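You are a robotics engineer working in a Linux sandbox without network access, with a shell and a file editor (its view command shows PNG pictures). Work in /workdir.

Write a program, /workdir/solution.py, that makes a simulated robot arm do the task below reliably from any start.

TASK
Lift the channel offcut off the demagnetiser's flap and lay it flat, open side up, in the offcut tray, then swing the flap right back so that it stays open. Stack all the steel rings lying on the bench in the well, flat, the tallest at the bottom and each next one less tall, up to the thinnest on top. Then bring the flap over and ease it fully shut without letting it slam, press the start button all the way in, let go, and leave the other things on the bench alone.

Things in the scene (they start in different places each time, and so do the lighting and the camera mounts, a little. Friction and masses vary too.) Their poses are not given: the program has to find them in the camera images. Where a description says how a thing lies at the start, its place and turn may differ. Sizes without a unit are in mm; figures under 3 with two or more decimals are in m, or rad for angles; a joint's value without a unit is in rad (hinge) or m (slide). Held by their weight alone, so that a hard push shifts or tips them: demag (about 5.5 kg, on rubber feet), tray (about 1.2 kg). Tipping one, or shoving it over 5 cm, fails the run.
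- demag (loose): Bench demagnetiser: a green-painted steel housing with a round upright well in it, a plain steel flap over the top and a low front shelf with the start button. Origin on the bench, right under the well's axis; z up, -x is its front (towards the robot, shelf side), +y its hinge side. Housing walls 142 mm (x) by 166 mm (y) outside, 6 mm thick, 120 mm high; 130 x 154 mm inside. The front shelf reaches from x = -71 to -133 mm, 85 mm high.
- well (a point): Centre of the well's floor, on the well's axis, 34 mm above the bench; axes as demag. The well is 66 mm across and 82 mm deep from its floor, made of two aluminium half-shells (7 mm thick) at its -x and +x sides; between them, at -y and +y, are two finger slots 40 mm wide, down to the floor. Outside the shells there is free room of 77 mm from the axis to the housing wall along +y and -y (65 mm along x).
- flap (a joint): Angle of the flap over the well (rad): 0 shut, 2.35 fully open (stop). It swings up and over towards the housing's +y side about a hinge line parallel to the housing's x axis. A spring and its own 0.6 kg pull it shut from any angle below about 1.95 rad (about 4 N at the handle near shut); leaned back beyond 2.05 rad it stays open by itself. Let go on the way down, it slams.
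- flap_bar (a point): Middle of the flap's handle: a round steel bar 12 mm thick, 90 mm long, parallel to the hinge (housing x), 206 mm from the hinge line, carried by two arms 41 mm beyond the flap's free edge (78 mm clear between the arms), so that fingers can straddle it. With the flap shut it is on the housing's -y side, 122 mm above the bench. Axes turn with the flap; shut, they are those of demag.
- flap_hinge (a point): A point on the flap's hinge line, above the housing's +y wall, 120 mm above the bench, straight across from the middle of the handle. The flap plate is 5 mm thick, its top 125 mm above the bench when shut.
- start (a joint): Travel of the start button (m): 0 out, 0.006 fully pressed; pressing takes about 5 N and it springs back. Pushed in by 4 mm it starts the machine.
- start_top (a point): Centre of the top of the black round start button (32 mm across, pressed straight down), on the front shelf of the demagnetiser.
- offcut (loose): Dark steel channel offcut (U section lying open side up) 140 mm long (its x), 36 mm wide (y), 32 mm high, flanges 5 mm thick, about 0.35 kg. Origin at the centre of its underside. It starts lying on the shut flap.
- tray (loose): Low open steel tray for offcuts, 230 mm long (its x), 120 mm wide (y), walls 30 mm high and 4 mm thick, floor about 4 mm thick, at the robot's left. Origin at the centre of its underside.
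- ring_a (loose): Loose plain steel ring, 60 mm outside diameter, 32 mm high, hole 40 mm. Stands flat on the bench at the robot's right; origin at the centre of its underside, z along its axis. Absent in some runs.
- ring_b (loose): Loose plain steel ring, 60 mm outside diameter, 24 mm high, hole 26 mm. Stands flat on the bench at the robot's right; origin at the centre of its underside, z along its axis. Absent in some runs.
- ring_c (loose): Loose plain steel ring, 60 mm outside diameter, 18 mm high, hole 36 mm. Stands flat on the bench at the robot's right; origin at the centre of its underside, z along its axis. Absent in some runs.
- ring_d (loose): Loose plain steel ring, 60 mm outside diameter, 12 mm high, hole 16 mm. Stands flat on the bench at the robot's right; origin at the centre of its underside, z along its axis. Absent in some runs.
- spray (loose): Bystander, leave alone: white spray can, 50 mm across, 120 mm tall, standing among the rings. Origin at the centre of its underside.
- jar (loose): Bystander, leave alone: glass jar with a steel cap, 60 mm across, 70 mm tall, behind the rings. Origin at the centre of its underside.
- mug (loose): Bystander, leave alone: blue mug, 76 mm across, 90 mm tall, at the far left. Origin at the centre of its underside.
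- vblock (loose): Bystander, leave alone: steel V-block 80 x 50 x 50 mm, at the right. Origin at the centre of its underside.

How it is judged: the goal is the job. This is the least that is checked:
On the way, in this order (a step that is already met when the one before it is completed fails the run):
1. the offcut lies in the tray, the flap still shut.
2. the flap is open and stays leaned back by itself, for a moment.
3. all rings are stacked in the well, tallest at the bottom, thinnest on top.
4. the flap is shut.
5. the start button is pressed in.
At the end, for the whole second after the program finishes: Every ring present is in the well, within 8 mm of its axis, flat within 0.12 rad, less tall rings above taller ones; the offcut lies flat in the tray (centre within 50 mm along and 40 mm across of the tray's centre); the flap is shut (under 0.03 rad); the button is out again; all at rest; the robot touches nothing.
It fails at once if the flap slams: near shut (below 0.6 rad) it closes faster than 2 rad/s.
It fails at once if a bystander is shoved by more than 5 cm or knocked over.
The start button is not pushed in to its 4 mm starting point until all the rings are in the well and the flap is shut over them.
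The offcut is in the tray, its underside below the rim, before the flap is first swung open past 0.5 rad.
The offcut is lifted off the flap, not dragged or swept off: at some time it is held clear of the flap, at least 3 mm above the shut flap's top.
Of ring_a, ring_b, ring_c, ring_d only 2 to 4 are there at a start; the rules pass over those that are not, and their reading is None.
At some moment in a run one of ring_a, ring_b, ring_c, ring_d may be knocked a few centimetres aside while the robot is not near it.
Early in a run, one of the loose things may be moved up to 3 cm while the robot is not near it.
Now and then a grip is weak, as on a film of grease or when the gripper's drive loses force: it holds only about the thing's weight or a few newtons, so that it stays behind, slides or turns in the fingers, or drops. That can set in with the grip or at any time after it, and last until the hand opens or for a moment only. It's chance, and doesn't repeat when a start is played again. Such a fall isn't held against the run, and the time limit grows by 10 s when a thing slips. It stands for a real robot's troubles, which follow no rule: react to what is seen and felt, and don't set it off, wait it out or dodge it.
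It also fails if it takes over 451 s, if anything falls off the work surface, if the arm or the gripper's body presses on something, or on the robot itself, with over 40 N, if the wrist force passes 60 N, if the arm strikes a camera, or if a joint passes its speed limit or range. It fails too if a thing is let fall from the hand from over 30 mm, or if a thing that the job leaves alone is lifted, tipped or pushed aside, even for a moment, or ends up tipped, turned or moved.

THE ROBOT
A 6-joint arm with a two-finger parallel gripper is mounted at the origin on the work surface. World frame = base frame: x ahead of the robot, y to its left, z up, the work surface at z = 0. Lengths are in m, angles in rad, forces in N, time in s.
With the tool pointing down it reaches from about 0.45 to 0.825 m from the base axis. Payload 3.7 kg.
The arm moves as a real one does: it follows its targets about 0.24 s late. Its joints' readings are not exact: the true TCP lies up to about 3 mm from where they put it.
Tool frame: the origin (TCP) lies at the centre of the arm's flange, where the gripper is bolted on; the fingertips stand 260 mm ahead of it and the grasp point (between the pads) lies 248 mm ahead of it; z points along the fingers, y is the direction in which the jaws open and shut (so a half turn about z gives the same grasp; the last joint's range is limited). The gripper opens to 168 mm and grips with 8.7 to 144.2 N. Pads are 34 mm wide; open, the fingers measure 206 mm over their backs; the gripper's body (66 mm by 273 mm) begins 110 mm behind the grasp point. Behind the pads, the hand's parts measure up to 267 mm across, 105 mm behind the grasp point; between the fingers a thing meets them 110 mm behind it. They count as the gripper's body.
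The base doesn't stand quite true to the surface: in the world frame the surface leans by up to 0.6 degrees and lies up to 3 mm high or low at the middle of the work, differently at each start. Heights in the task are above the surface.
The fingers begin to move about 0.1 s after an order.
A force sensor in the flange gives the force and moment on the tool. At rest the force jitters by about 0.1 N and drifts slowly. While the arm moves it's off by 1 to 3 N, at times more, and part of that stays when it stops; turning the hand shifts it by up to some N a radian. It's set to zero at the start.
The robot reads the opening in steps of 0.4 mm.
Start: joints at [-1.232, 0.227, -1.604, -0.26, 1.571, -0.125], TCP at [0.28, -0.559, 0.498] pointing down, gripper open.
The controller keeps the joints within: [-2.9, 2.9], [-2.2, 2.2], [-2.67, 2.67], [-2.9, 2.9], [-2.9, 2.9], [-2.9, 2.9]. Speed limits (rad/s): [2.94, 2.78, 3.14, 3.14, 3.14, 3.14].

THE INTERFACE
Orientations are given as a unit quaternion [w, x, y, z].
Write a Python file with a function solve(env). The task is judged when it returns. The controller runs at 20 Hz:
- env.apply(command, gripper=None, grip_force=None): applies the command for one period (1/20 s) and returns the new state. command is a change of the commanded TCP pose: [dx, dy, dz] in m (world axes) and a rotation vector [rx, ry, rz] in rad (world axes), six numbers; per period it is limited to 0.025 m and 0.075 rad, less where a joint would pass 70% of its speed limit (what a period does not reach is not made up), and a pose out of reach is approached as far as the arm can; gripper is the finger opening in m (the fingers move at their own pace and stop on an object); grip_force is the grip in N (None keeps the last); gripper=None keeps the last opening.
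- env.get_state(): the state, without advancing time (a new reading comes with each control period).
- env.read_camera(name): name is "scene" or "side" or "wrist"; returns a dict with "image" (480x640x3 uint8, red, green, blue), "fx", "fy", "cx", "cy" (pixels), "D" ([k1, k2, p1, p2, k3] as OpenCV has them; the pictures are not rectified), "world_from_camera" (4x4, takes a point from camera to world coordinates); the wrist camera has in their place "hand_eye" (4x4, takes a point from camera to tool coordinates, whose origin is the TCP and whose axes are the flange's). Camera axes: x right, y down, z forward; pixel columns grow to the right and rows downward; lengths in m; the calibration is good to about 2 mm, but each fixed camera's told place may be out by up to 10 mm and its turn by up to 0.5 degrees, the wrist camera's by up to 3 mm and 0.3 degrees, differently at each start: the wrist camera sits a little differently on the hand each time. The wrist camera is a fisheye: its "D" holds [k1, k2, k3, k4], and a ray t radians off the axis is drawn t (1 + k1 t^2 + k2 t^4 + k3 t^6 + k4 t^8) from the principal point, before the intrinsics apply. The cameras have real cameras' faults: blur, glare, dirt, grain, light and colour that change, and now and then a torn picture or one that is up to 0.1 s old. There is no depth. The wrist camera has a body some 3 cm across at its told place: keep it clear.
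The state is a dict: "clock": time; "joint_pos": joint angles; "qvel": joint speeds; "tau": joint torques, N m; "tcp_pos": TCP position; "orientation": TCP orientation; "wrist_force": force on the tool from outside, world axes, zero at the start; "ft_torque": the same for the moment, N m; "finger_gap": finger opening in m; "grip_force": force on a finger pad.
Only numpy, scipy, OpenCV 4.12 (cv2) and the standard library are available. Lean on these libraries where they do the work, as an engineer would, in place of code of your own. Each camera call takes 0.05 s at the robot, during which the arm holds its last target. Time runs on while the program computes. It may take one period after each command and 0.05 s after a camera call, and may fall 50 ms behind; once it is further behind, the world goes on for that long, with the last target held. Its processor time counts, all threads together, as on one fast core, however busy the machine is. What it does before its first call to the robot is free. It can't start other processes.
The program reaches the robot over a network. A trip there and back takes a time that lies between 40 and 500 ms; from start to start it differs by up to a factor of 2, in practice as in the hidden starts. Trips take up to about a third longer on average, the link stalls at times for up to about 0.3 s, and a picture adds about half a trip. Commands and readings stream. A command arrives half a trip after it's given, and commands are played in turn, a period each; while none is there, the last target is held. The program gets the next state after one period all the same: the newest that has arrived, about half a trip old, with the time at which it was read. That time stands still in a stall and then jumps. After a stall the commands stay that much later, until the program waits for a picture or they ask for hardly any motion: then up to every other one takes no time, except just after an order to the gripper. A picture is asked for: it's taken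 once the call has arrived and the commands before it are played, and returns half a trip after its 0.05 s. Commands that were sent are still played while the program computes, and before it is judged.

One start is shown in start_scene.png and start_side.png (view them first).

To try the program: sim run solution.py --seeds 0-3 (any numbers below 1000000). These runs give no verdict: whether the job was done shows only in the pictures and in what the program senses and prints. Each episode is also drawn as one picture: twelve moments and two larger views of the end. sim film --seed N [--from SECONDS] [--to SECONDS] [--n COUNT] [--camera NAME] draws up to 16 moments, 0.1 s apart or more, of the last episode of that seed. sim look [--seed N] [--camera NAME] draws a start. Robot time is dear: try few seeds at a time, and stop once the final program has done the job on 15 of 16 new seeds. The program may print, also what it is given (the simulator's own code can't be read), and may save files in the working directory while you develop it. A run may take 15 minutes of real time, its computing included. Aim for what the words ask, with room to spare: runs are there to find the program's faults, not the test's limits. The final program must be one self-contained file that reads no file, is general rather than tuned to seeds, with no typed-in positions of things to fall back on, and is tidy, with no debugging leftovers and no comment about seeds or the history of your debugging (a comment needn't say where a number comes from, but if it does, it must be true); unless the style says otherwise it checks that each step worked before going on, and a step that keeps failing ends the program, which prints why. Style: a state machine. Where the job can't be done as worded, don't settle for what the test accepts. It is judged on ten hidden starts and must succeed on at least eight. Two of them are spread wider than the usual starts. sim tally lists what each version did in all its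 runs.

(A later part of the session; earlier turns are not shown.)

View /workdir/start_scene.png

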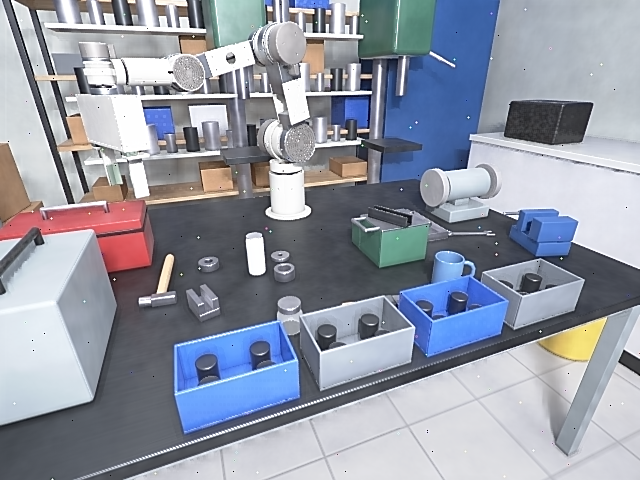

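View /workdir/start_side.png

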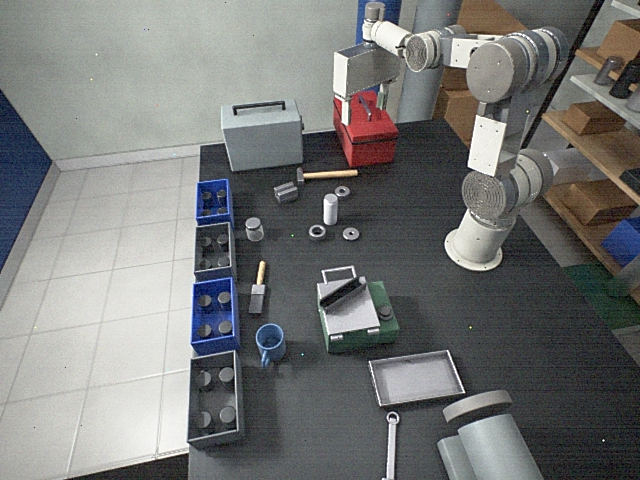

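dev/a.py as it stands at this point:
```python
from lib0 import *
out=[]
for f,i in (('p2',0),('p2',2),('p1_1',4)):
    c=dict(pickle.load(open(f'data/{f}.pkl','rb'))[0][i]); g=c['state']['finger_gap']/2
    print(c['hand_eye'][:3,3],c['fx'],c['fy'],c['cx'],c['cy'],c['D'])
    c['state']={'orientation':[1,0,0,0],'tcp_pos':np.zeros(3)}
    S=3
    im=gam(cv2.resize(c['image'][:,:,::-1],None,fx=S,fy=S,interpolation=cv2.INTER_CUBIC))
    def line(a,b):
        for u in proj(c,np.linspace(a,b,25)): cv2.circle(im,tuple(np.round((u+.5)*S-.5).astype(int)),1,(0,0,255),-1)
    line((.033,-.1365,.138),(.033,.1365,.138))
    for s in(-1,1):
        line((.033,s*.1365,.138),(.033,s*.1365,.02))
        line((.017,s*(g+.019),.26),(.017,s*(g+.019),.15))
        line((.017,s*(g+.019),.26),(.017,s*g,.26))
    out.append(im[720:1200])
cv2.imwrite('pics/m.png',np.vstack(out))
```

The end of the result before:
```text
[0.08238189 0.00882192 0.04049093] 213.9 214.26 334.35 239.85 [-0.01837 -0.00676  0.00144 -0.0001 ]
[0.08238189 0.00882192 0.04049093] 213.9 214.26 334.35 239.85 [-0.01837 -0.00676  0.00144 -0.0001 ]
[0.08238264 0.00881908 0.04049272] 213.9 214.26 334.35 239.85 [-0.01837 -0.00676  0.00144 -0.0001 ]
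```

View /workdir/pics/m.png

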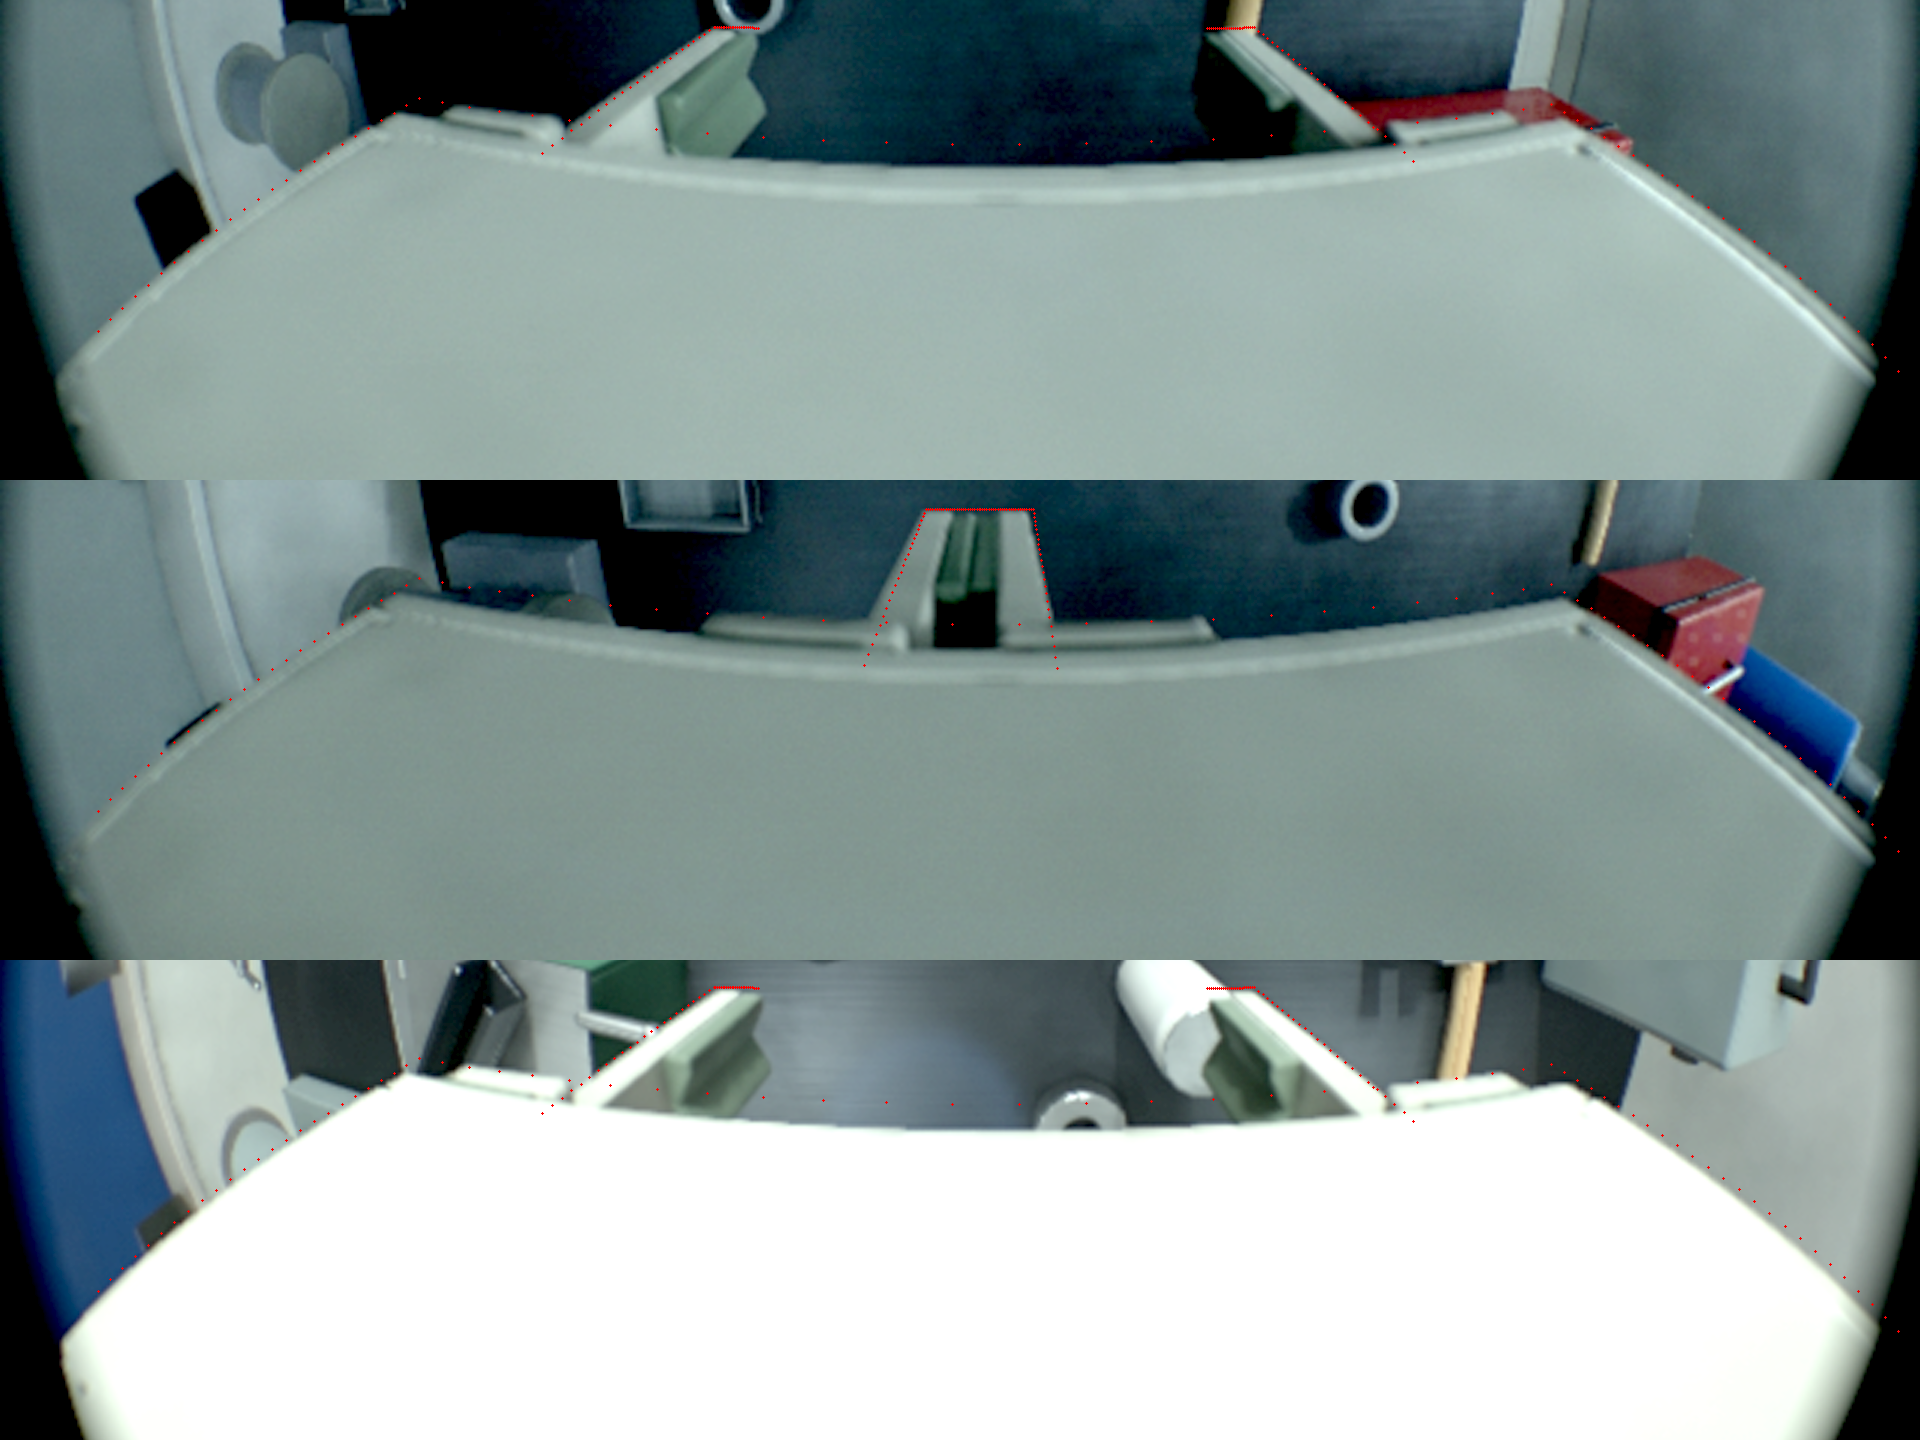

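```bash
cd /workdir; cat > dev/vis.py <<'E'
import cv2
import numpy as np
from scipy.optimize import least_squares
from scipy.spatial.transform import Rotation

cv2.setNumThreads(1)

# ---------------------------------------------------------------- dimensions (m, rad)
TIP = 0.260                    # flange to fingertips
FINGER = 0.019                 # thickness of a finger with its pad
PAD_HALF = 0.017
BODY_HALF = (0.033, 0.1365)    # gripper body, tool x and y
BODY_ABOVE_TIP = 0.122

FLAP_TOP = 0.125
FLAP_EDGE_Y = -0.083
HINGE_Y, HINGE_Z = 0.082, 0.120
BAR_RADIUS = 0.206             # hinge line to the handle's axis
FLAP_STOP = 2.35
RIM_Z = 0.120
SHELL_TOP = 0.116
WELL_FLOOR = 0.034

OFFCUT_HEIGHT = 0.032
TRAY_RIM, TRAY_FLOOR = 0.030, 0.004
RING_RADIUS = 0.030
RINGS = {"ring_a": (0.032, 0.020), "ring_b": (0.024, 0.013),   # height, radius of the hole
         "ring_c": (0.018, 0.018), "ring_d": (0.012, 0.008)}


# ---------------------------------------------------------------- geometry
def frame(pos=(0, 0, 0), rotvec=(0, 0, 0)):
    T = np.eye(4)
    T[:3, :3] = Rotation.from_rotvec(rotvec).as_matrix()
    T[:3, 3] = pos
    return T


def planar(x, y, z, yaw=0.0):
    return frame((x, y, z), (0, 0, yaw))


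def transform(T, points):
    return np.asarray(points, float) @ T[:3, :3].T + T[:3, 3]


def yaw_of(T):
    return np.arctan2(T[1, 0], T[0, 0])


def nearest_half_turn(yaw, wanted):
    """The one of yaw + k pi that is closest to wanted."""
    return wanted + (yaw - wanted + np.pi / 2) % np.pi - np.pi / 2


# An outline is an array (n, 2, 3) of short edge pieces. Seen from above, a
# piece has the face it bounds on its left.
def line(a, b, step=0.004):
    n = max(1, round(np.linalg.norm(np.subtract(b, a)) / step))
    points = np.linspace(a, b, n + 1)
    return np.stack([points[:-1], points[1:]], 1)


def rectangle(x0, x1, y0, y1, z=0.0, step=0.004):
    corners = [(x0, y0, z), (x1, y0, z), (x1, y1, z), (x0, y1, z)]
    return np.concatenate([line(corners[i], corners[(i + 1) % 4], step) for i in range(4)])


def arc(radius, start=0.0, stop=2 * np.pi, n=48, z=0.0):
    a = np.linspace(start, stop, n + 1)
    points = np.c_[radius * np.cos(a), radius * np.sin(a), np.full(n + 1, z)]
    return np.stack([points[:-1], points[1:]], 1)


def grown(outline, by):
    """The outline pushed outwards: blur makes bright faces look a little larger."""
    along = outline[:, 1] - outline[:, 0]
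    outward = np.cross(along, (0, 0, 1.0))
    return outline + by * (outward / np.linalg.norm(outward, axis=1, keepdims=True))[:, None]


def ring_outline(hole):
    return np.concatenate([arc(RING_RADIUS), arc(hole, 2 * np.pi, 0.0, 32)])


def finger_outline(gap):
    """The fingers' silhouette on the camera's side, in tool coordinates."""
    back, pieces = gap / 2 + FINGER, []
    for side in (-1, 1):
        points = [(PAD_HALF, side * back, TIP - 0.050), (PAD_HALF, side * back, TIP - 0.006),
                  (PAD_HALF, side * (back - 0.002), TIP), (PAD_HALF, side * (back - 0.009), TIP)]
        edges = np.concatenate([line(*points[:2]), line(*points[2:], 0.001)])
        pieces.append(edges if side > 0 else edges[:, ::-1])
    return np.concatenate(pieces)


# Outlines of the things, each in a frame that lies in its top face.
PLATE = rectangle(-0.071, 0.071, FLAP_EDGE_Y, HINGE_Y)
HANDLE = np.concatenate([rectangle(-0.045, 0.045, -0.130, -0.118),
                         rectangle(-0.048, -0.040, -0.118, -0.085), rectangle(0.040, 0.048, -0.118, -0.085)])
TRAY = rectangle(-0.115, 0.115, -0.060, 0.060)


# ---------------------------------------------------------------- pictures
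class View:
    """A wrist camera picture and the pose of the hand when it was taken."""

    def __init__(self, shot, tool, gap, hand_eye):
        self.tool, self.gap, self.hand_eye = tool, gap, hand_eye
        self.focal = np.array([shot["fx"], shot["fy"]])
        self.centre = np.array([shot["cx"], shot["cy"]])
        self.distortion = np.asarray(shot["D"], float)
        self.colour = shot["image"]
        grey = cv2.cvtColor(self.colour, cv2.COLOR_RGB2GRAY).astype(np.float32)
        self.grey = cv2.GaussianBlur(grey, (0, 0), 0.6)
        self.free = self._free_of_hand()

    @property
    def position(self):
        return (self.tool @ self.hand_eye)[:3, 3]

    def project(self, points, hand_eye=None):
        T = self.tool @ (self.hand_eye if hand_eye is None else hand_eye)
        q = (points - T[:3, 3]) @ T[:3, :3]
        r = np.hypot(q[..., 0], q[..., 1]) + 1e-12
        t = np.arctan2(r, q[..., 2])
        bent = t * np.polyval([*self.distortion[::-1], 1.0], t * t)
        return q[..., :2] * (bent / r)[..., None] * self.focal + self.centre

    def _free_of_hand(self):
        """Mask of the pixels that show neither the hand nor the lens's dark rim."""
        def pixels(points):
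            return np.round(self.project(transform(self.tool, points))).astype(np.int32)

        hand = np.zeros(self.grey.shape, np.uint8)
        edge = pixels(np.linspace((BODY_HALF[0], -0.6, 0.136), (BODY_HALF[0], 0.6, 0.136), 120))
        cv2.fillPoly(hand, [np.vstack([edge, [(640, edge[-1, 1]), (640, 480), (0, 480), (0, edge[0, 1])]])], 1)
        for side in (-1, 1):
            for width, low in ((FINGER, TIP), (0.052, 0.145)):
                box = [(x, side * (self.gap / 2 + y), z) for x in (-0.03 if low < TIP else -PAD_HALF, 0.03 if low < TIP else PAD_HALF)
                       for y in (0.0, width) for z in (0.138, low)]
                cv2.fillConvexPoly(hand, cv2.convexHull(pixels(box)), 1)
        lens = cv2.circle(np.zeros_like(hand), tuple(np.round(self.centre).astype(int)), 270, 1, -1)
        return lens * (1 - cv2.dilate(hand, np.ones((5, 5), np.uint8)))

    @staticmethod
    def sample(image, uv):
        uv = uv.astype(np.float32)
        return cv2.remap(image, uv[..., 0], uv[..., 1], cv2.INTER_LINEAR)

    def find_edges(self, pieces, reach, signed, masked):
        """Looks up to reach pixels across each projected piece for an edge.

        Returns the pixel found, the direction searched and a weight from 0 to 1.
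        If signed, only edges with the bounded face the brighter one count."""
        middle, along = pieces.mean(1), pieces[:, 1] - pieces[:, 0]
        along = along / (np.linalg.norm(along, axis=1, keepdims=True) + 1e-9)
        inward = np.c_[along[:, 1], -along[:, 0]]
        offsets = np.arange(-reach - 1, reach + 1.01, 0.25)
        rays = middle[:, None] + offsets[:, None] * inward[:, None]
        profile = np.mean([self.sample(self.grey, rays + s * along[:, None]) for s in (-0.8, 0, 0.8)], 0)
        slope = profile[:, 6:] - profile[:, :-6]
        offsets = offsets[3:-3]
        slope = slope if signed else np.abs(slope)
        peaks = (slope[:, 1:-1] >= slope[:, :-2]) & (slope[:, 1:-1] > slope[:, 2:])
        merit = peaks * slope[:, 1:-1] * np.exp(-0.5 * (offsets[1:-1] / reach) ** 2)
        rows, best = np.arange(len(pieces)), merit.argmax(1) + 1
        before, peak, after = (slope[rows, best + i] for i in (-1, 0, 1))
        shift = np.clip(0.5 * (before - after) / np.minimum(before - 2 * peak + after, -1e-6), -1, 1)
        found = middle + (offsets[best] + 0.25 * shift)[:, None] * inward
        contrast = peak / (profile[rows, best + 3] + 15.0)
        weight = np.clip((contrast - 0.04) / 0.16, 0, 1) * (merit.max(1) > 0)
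        seen = self.sample(self.free, middle[None])[0] > 0 if masked else np.ones(len(pieces), bool)
        return found, inward, weight * seen, seen


class Fit:
    """Fits parameters so that projected outlines fall on edges in the pictures.

    parts is a list of (view, function from parameters to pieces in pixels,
    signed, masked); sigma says how far each parameter may be from start."""

    def __init__(self, parts, start, sigma, reaches=(5, 3, 2, 1.5)):
        start, sigma = np.asarray(start, float), np.asarray(sigma, float)
        z = np.zeros(len(start))
        for reach in reaches:
            edges = [view.find_edges(pixels(start + z * sigma), reach, signed, masked)
                     for view, pixels, signed, masked in parts]
            found, normal, weight, seen = (np.concatenate(column) for column in zip(*edges))
            soft = 0.25 * reach

            def misses(z):
                middle = np.concatenate([part[1](start + z * sigma).mean(1) for part in parts])
                return ((middle - found) * normal).sum(1)

            def residuals(z):
                e = misses(z)
                return np.r_[np.sign(e) * np.sqrt(weight * soft ** 2 * np.log1p((e / soft) ** 2)), z]

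            z = least_squares(residuals, z, method="lm", xtol=1e-3, ftol=1e-4, diff_step=None).x
        self.x = start + z * sigma
        agree = weight * (np.abs(misses(z)) < 0.8)
        self.seen = seen.mean()
        self.support = agree.sum() / max(seen.sum(), 0.3 * len(seen))
        self.agree, self.visible = agree, seen


def fit_outline(views, model, start, sigma, signed=False, reaches=(5, 3, 2, 1.5)):
    """Fit of model(parameters), an outline in the world, to the views."""
    parts = [(v, lambda x, v=v: v.project(model(x)), signed, True) for v in views]
    return Fit(parts, start, sigma, reaches)


class Plan:
    """The views redrawn from above on a level plane, and their common edges."""

    def __init__(self, views, z, low, high, cell=0.002):
        self.cell, self.low, self.z = cell, np.asarray(low, float), z
        xs, ys = (np.arange(a, b, cell) for a, b in zip(low, high))
        self.points = np.stack([*np.meshgrid(xs, ys, indexing="ij"), np.full((len(xs), len(ys)), z)], -1)
        self.signed = np.zeros(self.points.shape[:2], np.complex64)
        self.unsigned = np.zeros_like(self.signed)
        self.shade = np.zeros(self.signed.shape, np.float32)
        cover = np.zeros_like(self.shade)
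        for view in views:
            uv, eye = view.project(self.points), view.position
            slant = np.linalg.norm(self.points[..., :2] - eye[:2], axis=-1) / (eye[2] - z)
            weight = (np.clip((1.1 - slant) / 0.6, 0, 1) * (view.sample(view.free, uv) > 0)).astype(np.float32)
            shade = np.log(cv2.GaussianBlur(view.sample(view.grey, uv), (0, 0), 0.0015 / cell) + 15.0)
            slope = (cv2.Sobel(shade, cv2.CV_32F, 0, 1) + 1j * cv2.Sobel(shade, cv2.CV_32F, 1, 0)) * (0.002 / 8 / cell)
            size = np.abs(slope) + 1e-6
            strength = weight * size ** 2 / (size ** 2 + 0.07 ** 2)
            self.signed += strength * slope / size
            self.unsigned += strength * (slope / size) ** 2
            self.shade += weight * shade
            cover += weight
        self.signed /= np.maximum(cover, 0.5)
        self.unsigned /= np.maximum(cover, 0.5)
        self.shade /= np.maximum(cover, 1e-3)
        self.cover = cover

    def match(self, outline, yaw=0.0, signed=False):
        """For each cell, how well the outline put there agrees with the edges (-1 to 1)."""
        pieces = transform(planar(0, 0, 0, yaw), outline)
        along = pieces[:, 1] - pieces[:, 0]
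        inward = 1j * np.exp(1j * np.arctan2(along[:, 1], along[:, 0]))
        cells = np.round(pieces.mean(1)[:, :2] / self.cell).astype(int)
        half = np.abs(cells).max(0)
        kernel = np.zeros(2 * half + 1, np.complex64)
        np.add.at(kernel, tuple((cells + half).T), (inward if signed else inward ** 2) / len(cells))
        field = self.signed if signed else self.unsigned
        return sum(cv2.filter2D(np.ascontiguousarray(part(field)), -1, np.ascontiguousarray(part(kernel)),
                                borderType=cv2.BORDER_CONSTANT) for part in (np.real, np.imag))

    def best(self, score_at, yaws=(0.0,)):
        """The (score, x, y, yaw) at which score_at(yaw), a map, is highest."""
        found = []
        for yaw in yaws:
            score = score_at(yaw)
            cell = np.unravel_index(score.argmax(), score.shape)
            found.append((float(score[cell]), *self.points[cell][:2], yaw))
        return max(found)
E
cat > dev/ld.py <<'E'
import pickle,numpy as np,cv2,time
from scipy.spatial.transform import Rotation
def tool_of(s):
    w,x,y,z=s['orientation'];T=np.eye(4);T[:3,:3]=Rotation.from_quat([x,y,z,w]).as_matrix();T[:3,3]=s['tcp_pos'];return T
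def load(f,View):
    sh=[c for c in pickle.load(open(f'data/{f}.pkl','rb'))[0] if c['name']=='wrist']
    he=sh[0]['hand_eye'].copy()
    return [View(c,tool_of(c['state']),c['state']['finger_gap'],he) for c in sh]
def gam(i,g=0.6): return (255*(i/255.)**g).astype(np.uint8)
def draw(v,outs,S=4,size=None):
    uv=[v.project(o).mean(1) for o in outs]; a=np.concatenate(uv); c=(a.min(0)+a.max(0))/2
    h=size or (a.max(0)-a.min(0)).max()/2+12; S=240/h
    M=np.array([[S,0,240-S*c[0]],[0,S,240-S*c[1]]])
    im=gam(cv2.warpAffine(v.colour[:,:,::-1].copy(),M,(480,480),flags=cv2.INTER_CUBIC))
    for u,col in zip(uv,[(0,0,255),(0,255,0),(255,0,255),(0,255,255)]*5):
        for p in u: cv2.circle(im,tuple(np.round((p*S+M[:,2])*4).astype(int)),4,col,-1,shift=2)
    return im
def sheet(ims,n=4,f='pics/m.png'):
    ims=list(ims)
    while len(ims)%n: ims.append(ims[0]*0)
    cv2.imwrite(f,np.vstack([np.hstack(ims[i:i+n]) for i in range(0,len(ims),n)]))
np.set_printoptions(precision=4,suppress=True,linewidth=200)
E
cat > dev/a.py <<'E'
from vis import *; from ld import *
ims=[]
for f,idx in(('p1_0',(3,4,6,7)),('p1_1',(3,4,6,7))):
    V=load(f,View); t=time.time()
    p=Plan(V[2:6],FLAP_TOP,(.3,-.2),(.95,.5),.003)
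    O=np.concatenate([PLATE,HANDLE])
    b=p.best(lambda y:p.match(O,y),np.arange(-1,1,.035)); print('demag',np.array(b),time.time()-t)
    he=V[0].hand_eye
    def HE(x): return frame(x[7:10])@he@frame(rotvec=x[10:13])
    def M(x): return transform(planar(*x[:4])@frame(rotvec=(x[4],x[5],0)),grown(PLATE,x[6]))
    parts=[(V[i],lambda x,v=V[i]:v.project(M(x),HE(x)),False,True) for i in idx]
    for fing in (0,1):
        if fing: parts+=[(v,lambda x,v=v:v.project(transform(v.tool,finger_outline(v.gap)),HE(x)),True,False) for v in V[:3]]
        t=time.time()
        F=Fit(parts,[b[1],b[2],FLAP_TOP,b[3]]+[0]*9,[.01,.01,.005,.1,.005,.005,.0005,.002,.002,.002,.003,.003,.003]);print(F.x*1000,F.support,time.time()-t)
    he[:]=HE(F.x)
    ims+=[draw(V[i],[M(F.x),transform(planar(*F.x[:4]),HANDLE)]) for i in idx]
    p=Plan(V[2:7],TRAY_RIM,(.25,.1),(.9,.7),.003)
    b=p.best(lambda y:p.match(TRAY,y),np.arange(-1.57,1.57,.035)); print('tray',np.array(b))
    for n,(h,r) in RINGS.items():
        p=Plan(V[:3]+V[7:],h,(.35,-.6),(.9,.1))
        s=np.minimum(p.match(arc(RING_RADIUS),signed=True),p.match(arc(r,2*np.pi,0),signed=True))
        for k in range(4):
            c=np.unravel_index(s.argmax(),s.shape); print(n,s[c].round(2),p.points[c][:2],end=' | ');s[np.linalg.norm(p.points-p.points[c],axis=-1)<.04]=0
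        print()
ims.append(cv2.resize(V[0].colour*V[0].free[...,None],(480,480)))
sheet(ims)
E
cd /workdir; python3 dev/a.py
```

View /workdir/pics/m.png

```text
demag [0.5729 0.63   0.091  0.19  ] 0.9055769443511963
[634.2435  91.6537 123.2883 181.8704   3.1851   0.9261   0.229    2.4388   0.8147  -0.2707  -0.4147   2.9231  -4.029 ] 0.8047756742003176 0.7869904041290283
[633.8032  91.6797 123.9225 180.9709   3.6368   0.1215   0.0448   0.5536   0.2989  -0.1766   3.8088   3.7525  -2.9359] 0.7812392563306145 1.626142978668213
tray [0.795 0.511 0.454 0.005]
ring_a 0.96 [ 0.424 -0.116] | ring_a 0.22 [ 0.574 -0.526] | ring_a 0.2 [ 0.624 -0.42 ] | ring_a 0.19 [ 0.792 -0.016] | 
ring_b 0.74 [ 0.424 -0.116] | ring_b 0.4 [ 0.652 -0.45 ] | ring_b 0.39 [ 0.64  -0.094] | ring_b 0.33 [ 0.79  -0.018] | 
ring_c 0.9 [ 0.42  -0.116] | ring_c 0.29 [ 0.796 -0.014] | ring_c 0.24 [ 0.662 -0.448] | ring_c 0.24 [ 0.764 -0.072] | 
ring_d 0.95 [ 0.642 -0.09 ] | ring_d 0.45 [ 0.418 -0.11 ] | ring_d 0.33 [ 0.65  -0.454] | ring_d 0.32 [ 0.794 -0.012] | 
demag [ 0.6092  0.504   0.142  -0.16  ] 0.7898309230804443
[ 507.6698  141.4269  123.5722 -166.2963    1.6501    1.9731    0.1511    1.68     -1.5666   -0.2287    1.5012    1.395    -3.2341] 0.757349736272952 1.2183427810668945
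[ 507.691   141.2736  124.6102 -166.569     1.4493    1.1239    0.11      1.1643   -1.1026   -1.2046    2.4986    0.512    -2.9276] 0.8111965179443359 1.6178243160247803
tray [ 0.806  0.538  0.331 -0.065]
ring_a 0.39 [ 0.59  -0.048] | ring_a 0.28 [ 0.548 -0.52 ] | ring_a 0.18 [ 0.722 -0.142] | ring_a 0.17 [ 0.58  -0.474] | 
ring_b 0.91 [ 0.432 -0.208] | ring_b 0.81 [ 0.59  -0.048] | ring_b 0.33 [ 0.586 -0.434] | ring_b 0.28 [ 0.546 -0.524] | 
ring_c 0.94 [ 0.59  -0.046] | ring_c 0.37 [ 0.436 -0.208] | ring_c 0.28 [ 0.546 -0.528] | ring_c 0.25 [ 0.722 -0.134] | 
ring_d 0.83 [ 0.43  -0.208] | ring_d 0.63 [ 0.594 -0.04 ] | ring_d 0.29 [0.788 0.004] | ring_d 0.28 [ 0.616 -0.432] |
```

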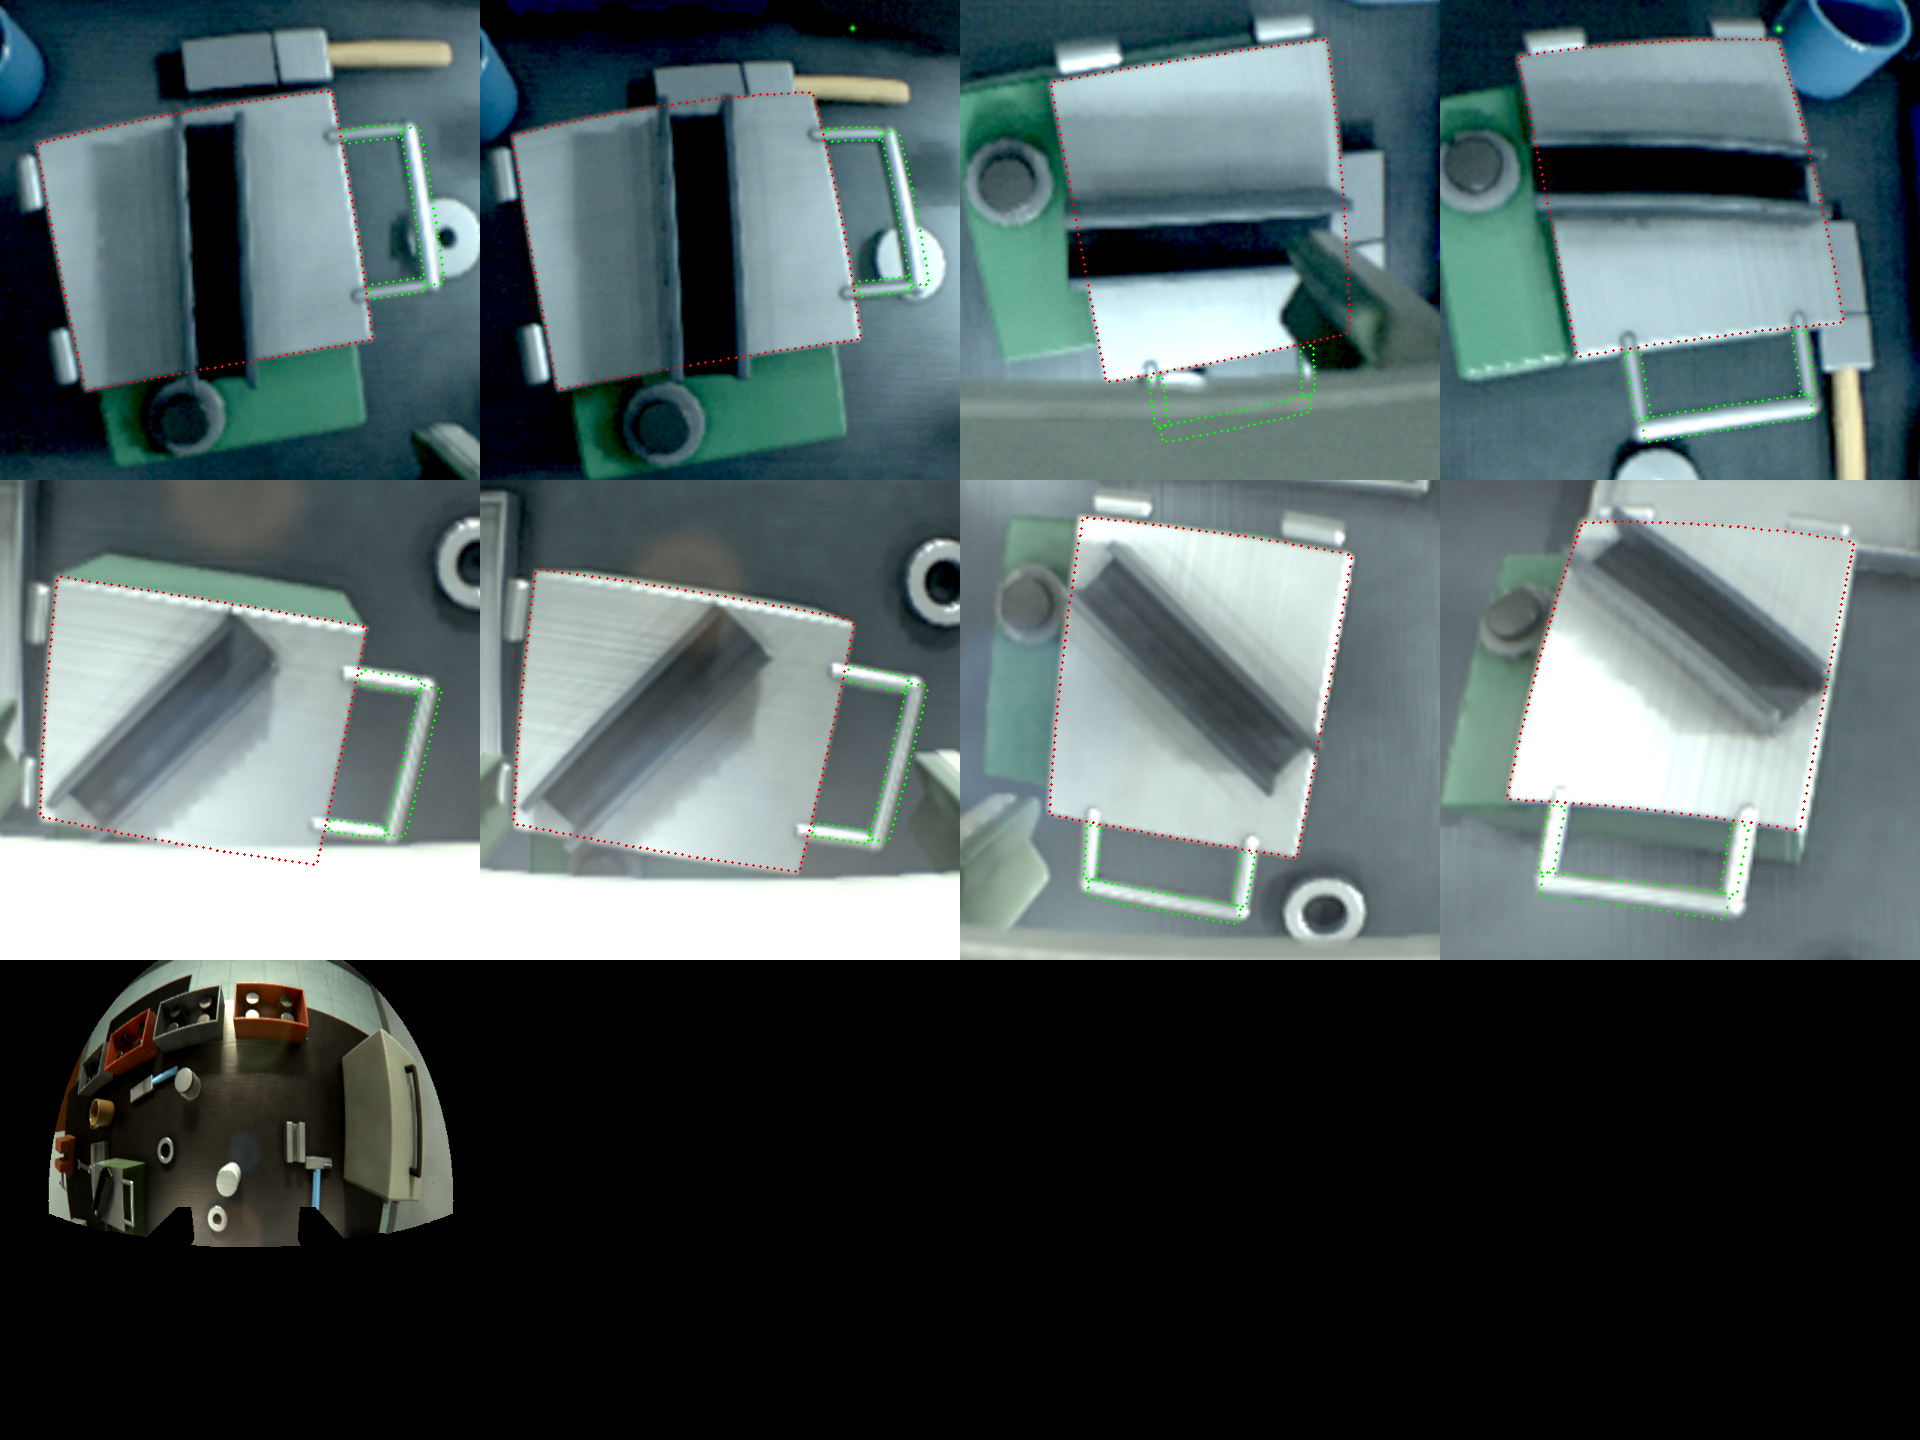

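```bash
cd /workdir; python3 - <<'E'
s=open('dev/vis.py').read()
s=s.replace("T[:3, :3] = Rotation.from_rotvec(rotvec).as_matrix()","T[:3, :3] = cv2.Rodrigues(np.asarray(rotvec, float))[0]")
a=s.index("            soft = 0.25 * reach"); b=s.index("        self.x = start")
s=s[:a]+'''            soft = 0.25 * reach

            def misses(z):
                middle = np.concatenate([part[1](start + z * sigma).mean(1) for part in parts])
                return ((middle - found) * normal).sum(1)

            miss = misses(z)
            jacobian = np.stack([(misses(z + 0.01 * unit) - miss) / 0.01 for unit in np.eye(len(z))], 1)

            def residuals(step):
                e = miss + jacobian @ step
                return np.r_[np.sign(e) * np.sqrt(weight * soft ** 2 * np.log1p((e / soft) ** 2)), z + step]

            z = z + least_squares(residuals, np.zeros(len(z)), method="lm", xtol=1e-3, ftol=1e-4).x
'''+s[b:]
open('dev/vis.py','w').write(s)
E
cat > dev/arm.py <<'E'


# ---------------------------------------------------------------- the arm
PERIOD = 0.05
DOWN = np.array([0.0, 0.0, -1.0])


def hand_pose(tip, yaw, roll=0.0):
    """Pose of the fingertips, pointing down; roll swings them towards the +y side of yaw."""
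    return planar(*tip, yaw) @ frame(rotvec=(np.pi + roll, 0, 0))


def shifted(pose, by):
    return frame(by) @ pose


def eased(duration):
    """Fractions from 0 to 1, one for each period, with a smooth start and stop."""
    u = np.linspace(0, 1, int(duration / PERIOD) + 3)[1:]
    return u * u * (3 - 2 * u)


class Arm:
    """Moves the fingertips' frame, and takes the wrist camera's pictures."""

    def __init__(self, env):
        self.env = env
        self.state = env.get_state()
        self.target = self.pose
        self.hand_eye = None

    @property
    def flange(self):
        turn = Rotation.from_quat(self.state["orientation"], scalar_first=True)
        return frame(self.state["tcp_pos"], turn.as_rotvec())

    @property
    def pose(self):
        return self.flange @ frame((0, 0, TIP))

    @property
    def gap(self):
        return self.state["finger_gap"]

    @property
    def force(self):
        return np.array(self.state["wrist_force"])

    def step(self, pose=None, gap=None, grip=None):
        pose = self.target if pose is None else pose
        shift = transform(pose, (0, 0, -TIP)) - transform(self.target, (0, 0, -TIP))
        turn = Rotation.from_matrix(pose[:3, :3] @ self.target[:3, :3].T).as_rotvec()
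        self.state = self.env.apply(np.r_[shift, turn], gripper=gap, grip_force=grip)
        self.target = pose

    def wait_until_steady(self, reading, tolerance, arrived, timeout):
        """Holds still until arrived() and reading() has not changed for 0.2 s."""
        since, last = self.state["clock"], reading()
        for _ in range(int(timeout / PERIOD)):
            self.step()
            if not arrived() or np.abs(reading() - last).max() > tolerance:
                since, last = self.state["clock"], reading()
            elif self.state["clock"] - since >= 0.2:
                return True
        return False

    def settle(self):
        """Waits for the arm to come to rest, and takes that pose for the target."""
        def corners(pose):
            return transform(pose, [(0, 0, 0), (0.1, 0, -TIP)])

        self.wait_until_steady(lambda: corners(self.pose), 0.00015,
                               lambda: np.abs(corners(self.pose) - corners(self.target)).max() < 0.002, 2.5)
        self.target = self.pose

    def follow(self, poses, limit=None):
        """Plays the poses; stops and returns False if the force changes by over limit."""
        tare = self.force
        for pose in poses:
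            self.step(pose)
            if limit and np.linalg.norm(self.force - tare) > limit:
                return False
        return True

    def path_to(self, goal, speed, turn_speed=1.2):
        start = self.target
        shift = goal[:3, 3] - start[:3, 3]
        turn = Rotation.from_matrix(start[:3, :3].T @ goal[:3, :3]).as_rotvec()
        distance, angle = np.linalg.norm(shift), np.linalg.norm(turn)
        duration = max(1.5 * distance / speed, 1.5 * angle / turn_speed, np.sqrt(6 * distance / 1.2), 0.5 * np.sqrt(angle))
        return [shifted(start, u * shift) @ frame(rotvec=u * turn) for u in eased(duration)]

    def move(self, goal, speed=0.3, settle=True):
        self.follow(self.path_to(goal, speed))
        if settle:
            self.settle()
            if np.linalg.norm(self.pose[:3, 3] - goal[:3, 3]) > 0.0005:
                self.follow(self.path_to(goal, 0.05))
                self.settle()

    def rise_to(self, z, speed=0.15):
        if self.target[2, 3] < z:
            self.move(shifted(self.target, (0, 0, z - self.target[2, 3])), speed, settle=False)

    def mean_force(self):
        readings = []
        for _ in range(5):
            self.step()
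            readings.append(self.force)
        return np.mean(readings, 0)

    def creep(self, distance, lead, limit, tare, direction=DOWN):
        """Advances until the force has changed by limit (True) or distance is covered (False).

        The arm is stiff and its readings come late, so the target is never let
        run more than lead ahead of the last reading: that bounds the overshoot."""
        start, origin, sent = self.target, self.target[:3, 3], 0.0
        for _ in range(int((2.5 * distance / lead + 3.0) / PERIOD)):
            done = (self.pose[:3, 3] - origin) @ direction
            if np.linalg.norm(self.force - tare) > limit:
                self.move(shifted(start, done * direction), 0.05, settle=False)
                return True
            if done > distance - min(0.3 * lead, 0.001):
                break
            sent = max(sent, min(sent + 2 * lead * PERIOD, done + lead, distance))
            self.step(shifted(start, sent * direction))
        return False

    def jaws(self, gap, grip=None, wait=True):
        before = self.gap
        self.step(gap=gap, grip=grip)
        if wait:
            self.wait_until_steady(lambda: np.array(self.gap), 0.0005,
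                                   lambda: abs(self.gap - gap) < 0.001 or abs(self.gap - before) > 0.002, 3.0)

    def look(self):
        shot = self.env.read_camera("wrist")
        self.state = self.env.get_state()
        if self.hand_eye is None:
            self.hand_eye = np.array(shot["hand_eye"])
        return View(shot, self.flange, self.gap, self.hand_eye)

    def look_from(self, pose):
        self.follow(self.path_to(pose, 0.3))
        self.settle()
        return self.look()
E
cat > dev/exp1.py <<'E'

OFFCUT_EDGES = np.concatenate([line((-0.068, -0.018, 0), (0.068, -0.018, 0)), line((0.068, 0.018, 0), (-0.068, 0.018, 0)),
                               line((0.07, -0.01, -0.027), (0.07, 0.01, -0.027), 0.002), line((-0.07, 0.01, -0.027), (-0.07, -0.01, -0.027), 0.002)])
def darkness(plan,yaw):
    n=int(.085/plan.cell); a=np.arange(-n,n+1)*plan.cell; X,Y=np.meshgrid(a,a,indexing='ij')
    u,v=np.abs(X*np.cos(yaw)+Y*np.sin(yaw)),np.abs(-X*np.sin(yaw)+Y*np.cos(yaw))
    ins=(u<.068)&(v<.014); out=(u<.05)&(v>.022)&(v<.032)
    return cv2.filter2D(plan.shade,-1,(out/out.sum()-ins/ins.sum()).astype(np.float32))
def bar_pose(demag,angle,depth):
    bar=transform(demag,(0,HINGE_Y-BAR_RADIUS*np.cos(angle)+.002*np.sin(angle),HINGE_Z+BAR_RADIUS*np.sin(angle)+.002*np.cos(angle)))
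    roll=np.interp(angle,(0.6,FLAP_STOP),(0.62,-0.25))
    return hand_pose(bar,yaw_of(demag),roll)@frame((0,0,depth))
def solve(env):
    arm=Arm(env); T=lambda m:print('%.1f'%arm.state['clock'],m)
    V=[arm.look_from(hand_pose((x,y,.28),0)) for x,y in((.45,-.33),(.48,-.1),(.48,.13),(.45,.36))];T('survey')
    p=Plan(V[1:],FLAP_TOP,(.3,-.2),(.95,.5),.003);O=np.concatenate([PLATE,HANDLE])
    b=p.best(lambda y:p.match(O,y),np.arange(-1,1,.035));T(b)
    p=Plan(V[2:],TRAY_RIM,(.25,.1),(.9,.7),.003)
    tr=p.best(lambda y:p.match(TRAY,y),np.arange(-1.57,1.57,.035));T(tr)
    C=[arm.look_from(hand_pose((b[1]-.04*np.cos(b[3]+a),b[2]-.04*np.sin(b[3]+a),.2),b[3]+a)) for a in(1.57,0,-1.57)];T('calib views')
    he=arm.hand_eye
    def HE(x): return frame(x[7:10])@he@frame(rotvec=x[10:13])
    def M(x): return transform(planar(*x[:4])@frame(rotvec=(x[4],x[5],0)),grown(PLATE,x[6]))
    parts=[(v,lambda x,v=v:v.project(M(x),HE(x)),False,True) for v in C]
    parts+=[(v,lambda x,v=v:v.project(transform(v.tool,finger_outline(v.gap)),HE(x)),True,False) for v in V]
    F=Fit(parts,[b[1],b[2],FLAP_TOP,b[3]]+[0]*9,[.01,.01,.005,.1,.005,.005,.0005,.002,.002,.002,.003,.003,.003]);T((F.x*1000,F.support))
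    he[:]=HE(F.x); x=F.x; demag=planar(x[0],x[1],x[2]-FLAP_TOP,x[3]); top=x[2]
    p=Plan(C,top+.025,x[:2]-.13,x[:2]+.13)
    o=p.best(lambda y:darkness(p,y)*(np.linalg.norm(p.points[...,:2]-x[:2],axis=-1)<.06),np.arange(-1.57,1.57,.035));T(o)
    F=fit_outline(C,lambda x:transform(planar(x[0],x[1],top+.032,x[2]),OFFCUT_EDGES),o[1:],(.004,.004,.05),reaches=(3,2,1.5));T((F.x,F.support));o=F.x
    arm.jaws(.064,wait=False)
    arm.look_from(hand_pose((o[0],o[1],top+.05),o[2]))
    arm.move(hand_pose((o[0],o[1],top+.014),o[2]),.06);f0=arm.mean_force()
    arm.jaws(0,20);T(('gap',arm.gap,arm.force-f0))
    arm.rise_to(top+.06);arm.settle();T(('gap',arm.gap,arm.mean_force()-f0));arm.look()
    arm.look_from(hand_pose((tr[1],tr[2],top+.06),tr[3]))
    z=top-FLAP_TOP+TRAY_FLOOR+.014
    arm.move(hand_pose((tr[1],tr[2],z+.008),tr[3]),.1);f0=arm.mean_force()
    r=arm.creep(.014,.0015,5,f0);T((r,arm.pose[2,3]-z,arm.force-f0))
    arm.jaws(.056);arm.rise_to(.19);arm.settle();arm.look();T('placed')
    arm.jaws(.022,10,wait=False)
    arm.look_from(hand_pose(transform(demag,(-.04,0,.19)),x[3]))
    arm.look_from(hand_pose(transform(demag,(-.04,-.1,.19)),x[3]))
    arm.move(bar_pose(demag,0,-.03));arm.look();f0=arm.mean_force()
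    arm.move(bar_pose(demag,0,.019),.03);T(('at bar',arm.force-f0));arm.look()
    arm.jaws(.016);T(('caged',arm.gap,arm.force-f0))
    def swing(a0,a1,dep):
        for i,u in enumerate(eased(11)):
            a=a0+u*(a1-a0);arm.step(bar_pose(demag,a,dep(a)))
            if i%6==0: print('%.2f'%a,(arm.force-f0).round(1),round(arm.gap,4),end=';')
            if np.linalg.norm(arm.force-f0)>35: raise SystemExit('force')
        arm.settle()
    swing(0,2.33,lambda a:np.interp(a,(0,.35,.9),(.019,.016,.020)));T('open');arm.look()
    arm.jaws(.026);arm.look();arm.move(bar_pose(demag,2.33,-.035),.08);arm.look()
    arm.move(hand_pose(transform(demag,(-.04,0,.30)),x[3]),settle=False);arm.jaws(.085,wait=False)
    arm.look_from(hand_pose(transform(demag,(-.04,0.04,.26)),x[3]))
    arm.look_from(hand_pose(transform(demag,(-.082,0.009,.15)),x[3]))
    arm.look_from(hand_pose(transform(demag,(0,0,.15)),x[3]))
    arm.look_from(hand_pose(transform(demag,(-.04,-.04,.15)),x[3]))
    env.read_camera('side');env.read_camera('scene')
    arm.jaws(.026,wait=False);arm.rise_to(.31);arm.move(bar_pose(demag,2.35,-.035));f0=arm.mean_force()
    arm.move(bar_pose(demag,2.35,.02),.04);arm.look();arm.jaws(.016);T(('caged',arm.gap,arm.force-f0))
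    swing(2.35,0,lambda a:np.interp(a,(0,.35),(.019,.021)));T('shut');arm.look()
    arm.jaws(.022);T(arm.force-f0);arm.move(bar_pose(demag,0,-.035),.05);arm.jaws(0,wait=False)
    arm.rise_to(.17)
    arm.look_from(hand_pose(transform(demag,(-.17,.035,.15)),x[3]))
    arm.look_from(hand_pose(transform(demag,(-.125,.0,.15)),x[3]))
    arm.look_from(hand_pose(transform(demag,(-.125,.1,.15)),x[3]))
    print('demag',x[:4])
E
cat > dev/rec.py <<'E'


import pickle as _pk, os as _os, traceback as _tb, time as _tm
np.set_printoptions(precision=4,suppress=True,linewidth=200)
_solve=solve
class _Env:
    def __init__(s,e): s.e=e; s.shots=[]; s.log=[]
    def get_state(s): return s.e.get_state()
    def apply(s,c,gripper=None,grip_force=None):
        st=s.e.apply(c,gripper=gripper,grip_force=grip_force); s.log.append(dict(st,cmd=np.array(c),g=gripper)); return st
    def read_camera(s,n):
        c=s.e.read_camera(n); s.shots.append(dict(c,name=n,state=s.e.get_state(),he=getattr(s,'he',lambda:None)())); return c
def solve(env):
    e=_Env(env); t=_tm.process_time()
    _i=Arm.__init__
    def init(a,en):
        _i(a,en); e.he=lambda:None if a.hand_eye is None else a.hand_eye.copy()
    Arm.__init__=init
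    try: _solve(e)
    except BaseException: print(_tb.format_exc())
    Arm.__init__=_i
    f='data/r_%d_%d.pkl'%(int(_tm.time())%100000,_os.getpid()%1000); print('saved',f,'cpu %.1f'%(_tm.process_time()-t))
    _pk.dump((e.shots,e.log),open(f,'wb'))
E
cat dev/vis.py dev/arm.py dev/exp1.py dev/rec.py > dev/run.py; time sim run dev/run.py --seeds 1
```

```text
seed 1: ran (130.51 s, 0.68 s of it while the program computed)
  peaks (forces smoothed over 0.04 s; joint_speed as a share of its limit): {'wrist_N': 12.43, 'joint_speed': 0.48}
  printed:
    13.2 survey
    13.2 (0.5464576482772827, np.float64(0.6300000000000003), np.float64(0.09100000000000025), np.float64(0.19000000000000106))
    13.2 (0.827574610710144, np.float64(0.5170000000000002), np.float64(0.4510000000000003), np.float64(0.004999999999996341))
    25.2 calib views
    25.2 (array([633.3825,  91.685 , 126.0492, 175.5425,   2.7472,   1.3954,  -0.3658,   0.1378,   1.5577,  -0.716 ,   3.4084,  -0.2986,   1.1024]), np.float64(0.8850403849283854))
    25.2 (1.366968035697937, np.float64(0.6253824688579621), np.float64(0.08568499740804819), np.float64(0.03999999999999626))
    25.2 (array([0.6263, 0.0874, 0.0568]), np.float64(0.6579466733065519))
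    32.5 ('gap', 0.035814, array([-0.2804, -0.1374,  0.4181]))
    34.6 ('gap', 0.035814, array([-0.2002, -0.2361, -3.9616]))
    46.4 (True, np.float64(0.0009979786162644805), array([-1.9941, -1.5326, 10.4141]))
    50.9 placed
    64.0 ('at bar', array([ 0.379 , -0.1132,  0.5371]))
    65.3 ('caged', 0.016002, array([ 0.3488, -0.2794,  0.6683]))
    0.00 [ 0.3 -0.2  0.9] 0.016;0.01 [ 0.4 -0.2  0.8] 0.016;0.02 [ 0.4 -0.5  0.8] 0.016;0.05 [-0.1 -0.2  0.4] 0.016;0.08 [ 1.3 -0.6 -3.3] 0.016;0.12 [-0.3 -0.3 -4.1] 0.016;0.17 [-0.2 -0.9 -3.4] 0.016;0.23 [ 1.1 -2.1 -4.3] 0.016;0.29 [ 1.6 -2.5 -3.3] 0.016;0.36 [ 2.9 -3.1 -2.4] 0.016;0.43 [ 3.2 -4.1 -2.6] 0.016;0.51 [ 3.5 -5.6 -1.7] 0.016;0.59 [ 4.3 -9.6  0.4] 0.016;0.68 [ 2.  -8.7  1.1] 0.016;0.76 [-1.4 -7.5  1.1] 0.016;0.85 [ 0.4 -6.2  0.2] 0.016;0.95 [ 1.9 -6.   1.4] 0.016;1.04 [ 0.9 -4.   1.4] 0.016;1.13 [ 2.  -3.4  1. ] 0.016;1.23 [ 0.9 -2.7  2.2] 0.016;1.32 [ 0.1 -1.8  1.9] 0.016;1.42 [ 0.8 -1.3  1.5] 0.016;1.51 [ 1.  -0.8  1.9] 0.016;1.60 [ 0.  -0.2  1.7] 0.016;1.68 [-0.3  0.6  2.3] 0.016;1.77 [-0.2  2.2  1.8] 0.016;1.85 [-1.7  2.   0.7] 0.016;1.92 [-0.2  2.7  1.2] 0.016;2.00 [0.  2.2 0.7] 0.016;2.06 [-0.9  2.9  1.2] 0.016;2.12 [-1.2  4.1 -0.2] 0.016;2.17 [-0.8  3.8 -0.2] 0.016;2.22 [-1.   4.   1.1] 0.016;2.26 [-0.8  4.3  0.6] 0.016;2.29 [-0.1  4.5  0.4] 0.016;2.31 [-0.4  5.   0.8] 0.016;2.33 [-0.8  4.7  0.2] 0.016;77.1 open
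    103.8 ('caged', 0.016002, array([-1.3713,  4.994 ,  3.2111]))
    2.35 [-1.3  5.   3.5] 0.016;2.34 [-1.4  5.   3.6] 0.016;2.33 [0.  4.4 2.3] 0.016;2.30 [0.2 2.6 0.4] 0.016;2.27 [-0.1  1.2 -0.9] 0.016;2.23 [ 0.6  1.8 -0.5] 0.016;2.18 [ 1.3  1.7 -0.5] 0.016;2.12 [ 0.5  1.3 -0.1] 0.016;2.06 [0.5 1.7 0.2] 0.016;1.99 [0.4 0.8 1.3] 0.016;1.92 [-0.7  1.1  0.6] 0.016;1.84 [0.8 0.4 1.4] 0.016;1.75 [ 0.3 -0.6 -0.5] 0.016;1.67 [ 1.1 -1.3 -0. ] 0.016;1.58 [ 1.2 -1.2  0. ] 0.016;1.49 [ 1.5 -0.6  0.2] 0.016;1.40 [ 1.4 -1.8  0. ] 0.016;1.30 [ 0.8 -2.4 -0.2] 0.016;1.21 [ 2.1 -2.8  0.4] 0.016;1.11 [ 2.  -2.5 -1.6] 0.016;1.02 [ 0.8 -2.9 -1.7] 0.016;0.92 [ 0.9 -3.3 -2. ] 0.016;0.83 [ 1.5 -3.9 -1.4] 0.016;0.74 [ 0.6 -3.6 -1.8] 0.016;0.65 [ 1.2 -4.6 -1.9] 0.016;0.57 [ 0.9 -4.  -2.3] 0.016;0.49 [ 1.  -4.4 -3. ] 0.016;0.41 [ 0.7 -4.6 -1.2] 0.016;0.34 [ 1.8 -4.6 -2.5] 0.016;0.27 [ 1.5 -4.2 -3.2] 0.016;0.21 [ 1.  -4.5 -2.5] 0.016;0.16 [ 0.7 -3.8 -3.1] 0.016;0.11 [ 1.  -4.6 -3.3] 0.016;0.07 [ 1.1 -4.9 -3.1] 0.016;0.04 [ 1.1 -4.7 -2.4] 0.016;0.02 [ 1.1 -4.6 -2.8] 0.016;0.00 [ 0.8 -4.5 -2.8] 0.016;115.9 shut
    117.2 [ 1.1377 -3.748   0.6951]
    demag [0.6334 0.0917 0.126  0.1755]
    saved data/r_17246_303.pkl cpu 7.8
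seed 1 drawn, picture: /workdir/pics/film_5_1.png
1 run

real	6m6.560s
user	0m0.074s
sys	0m0.029s
```

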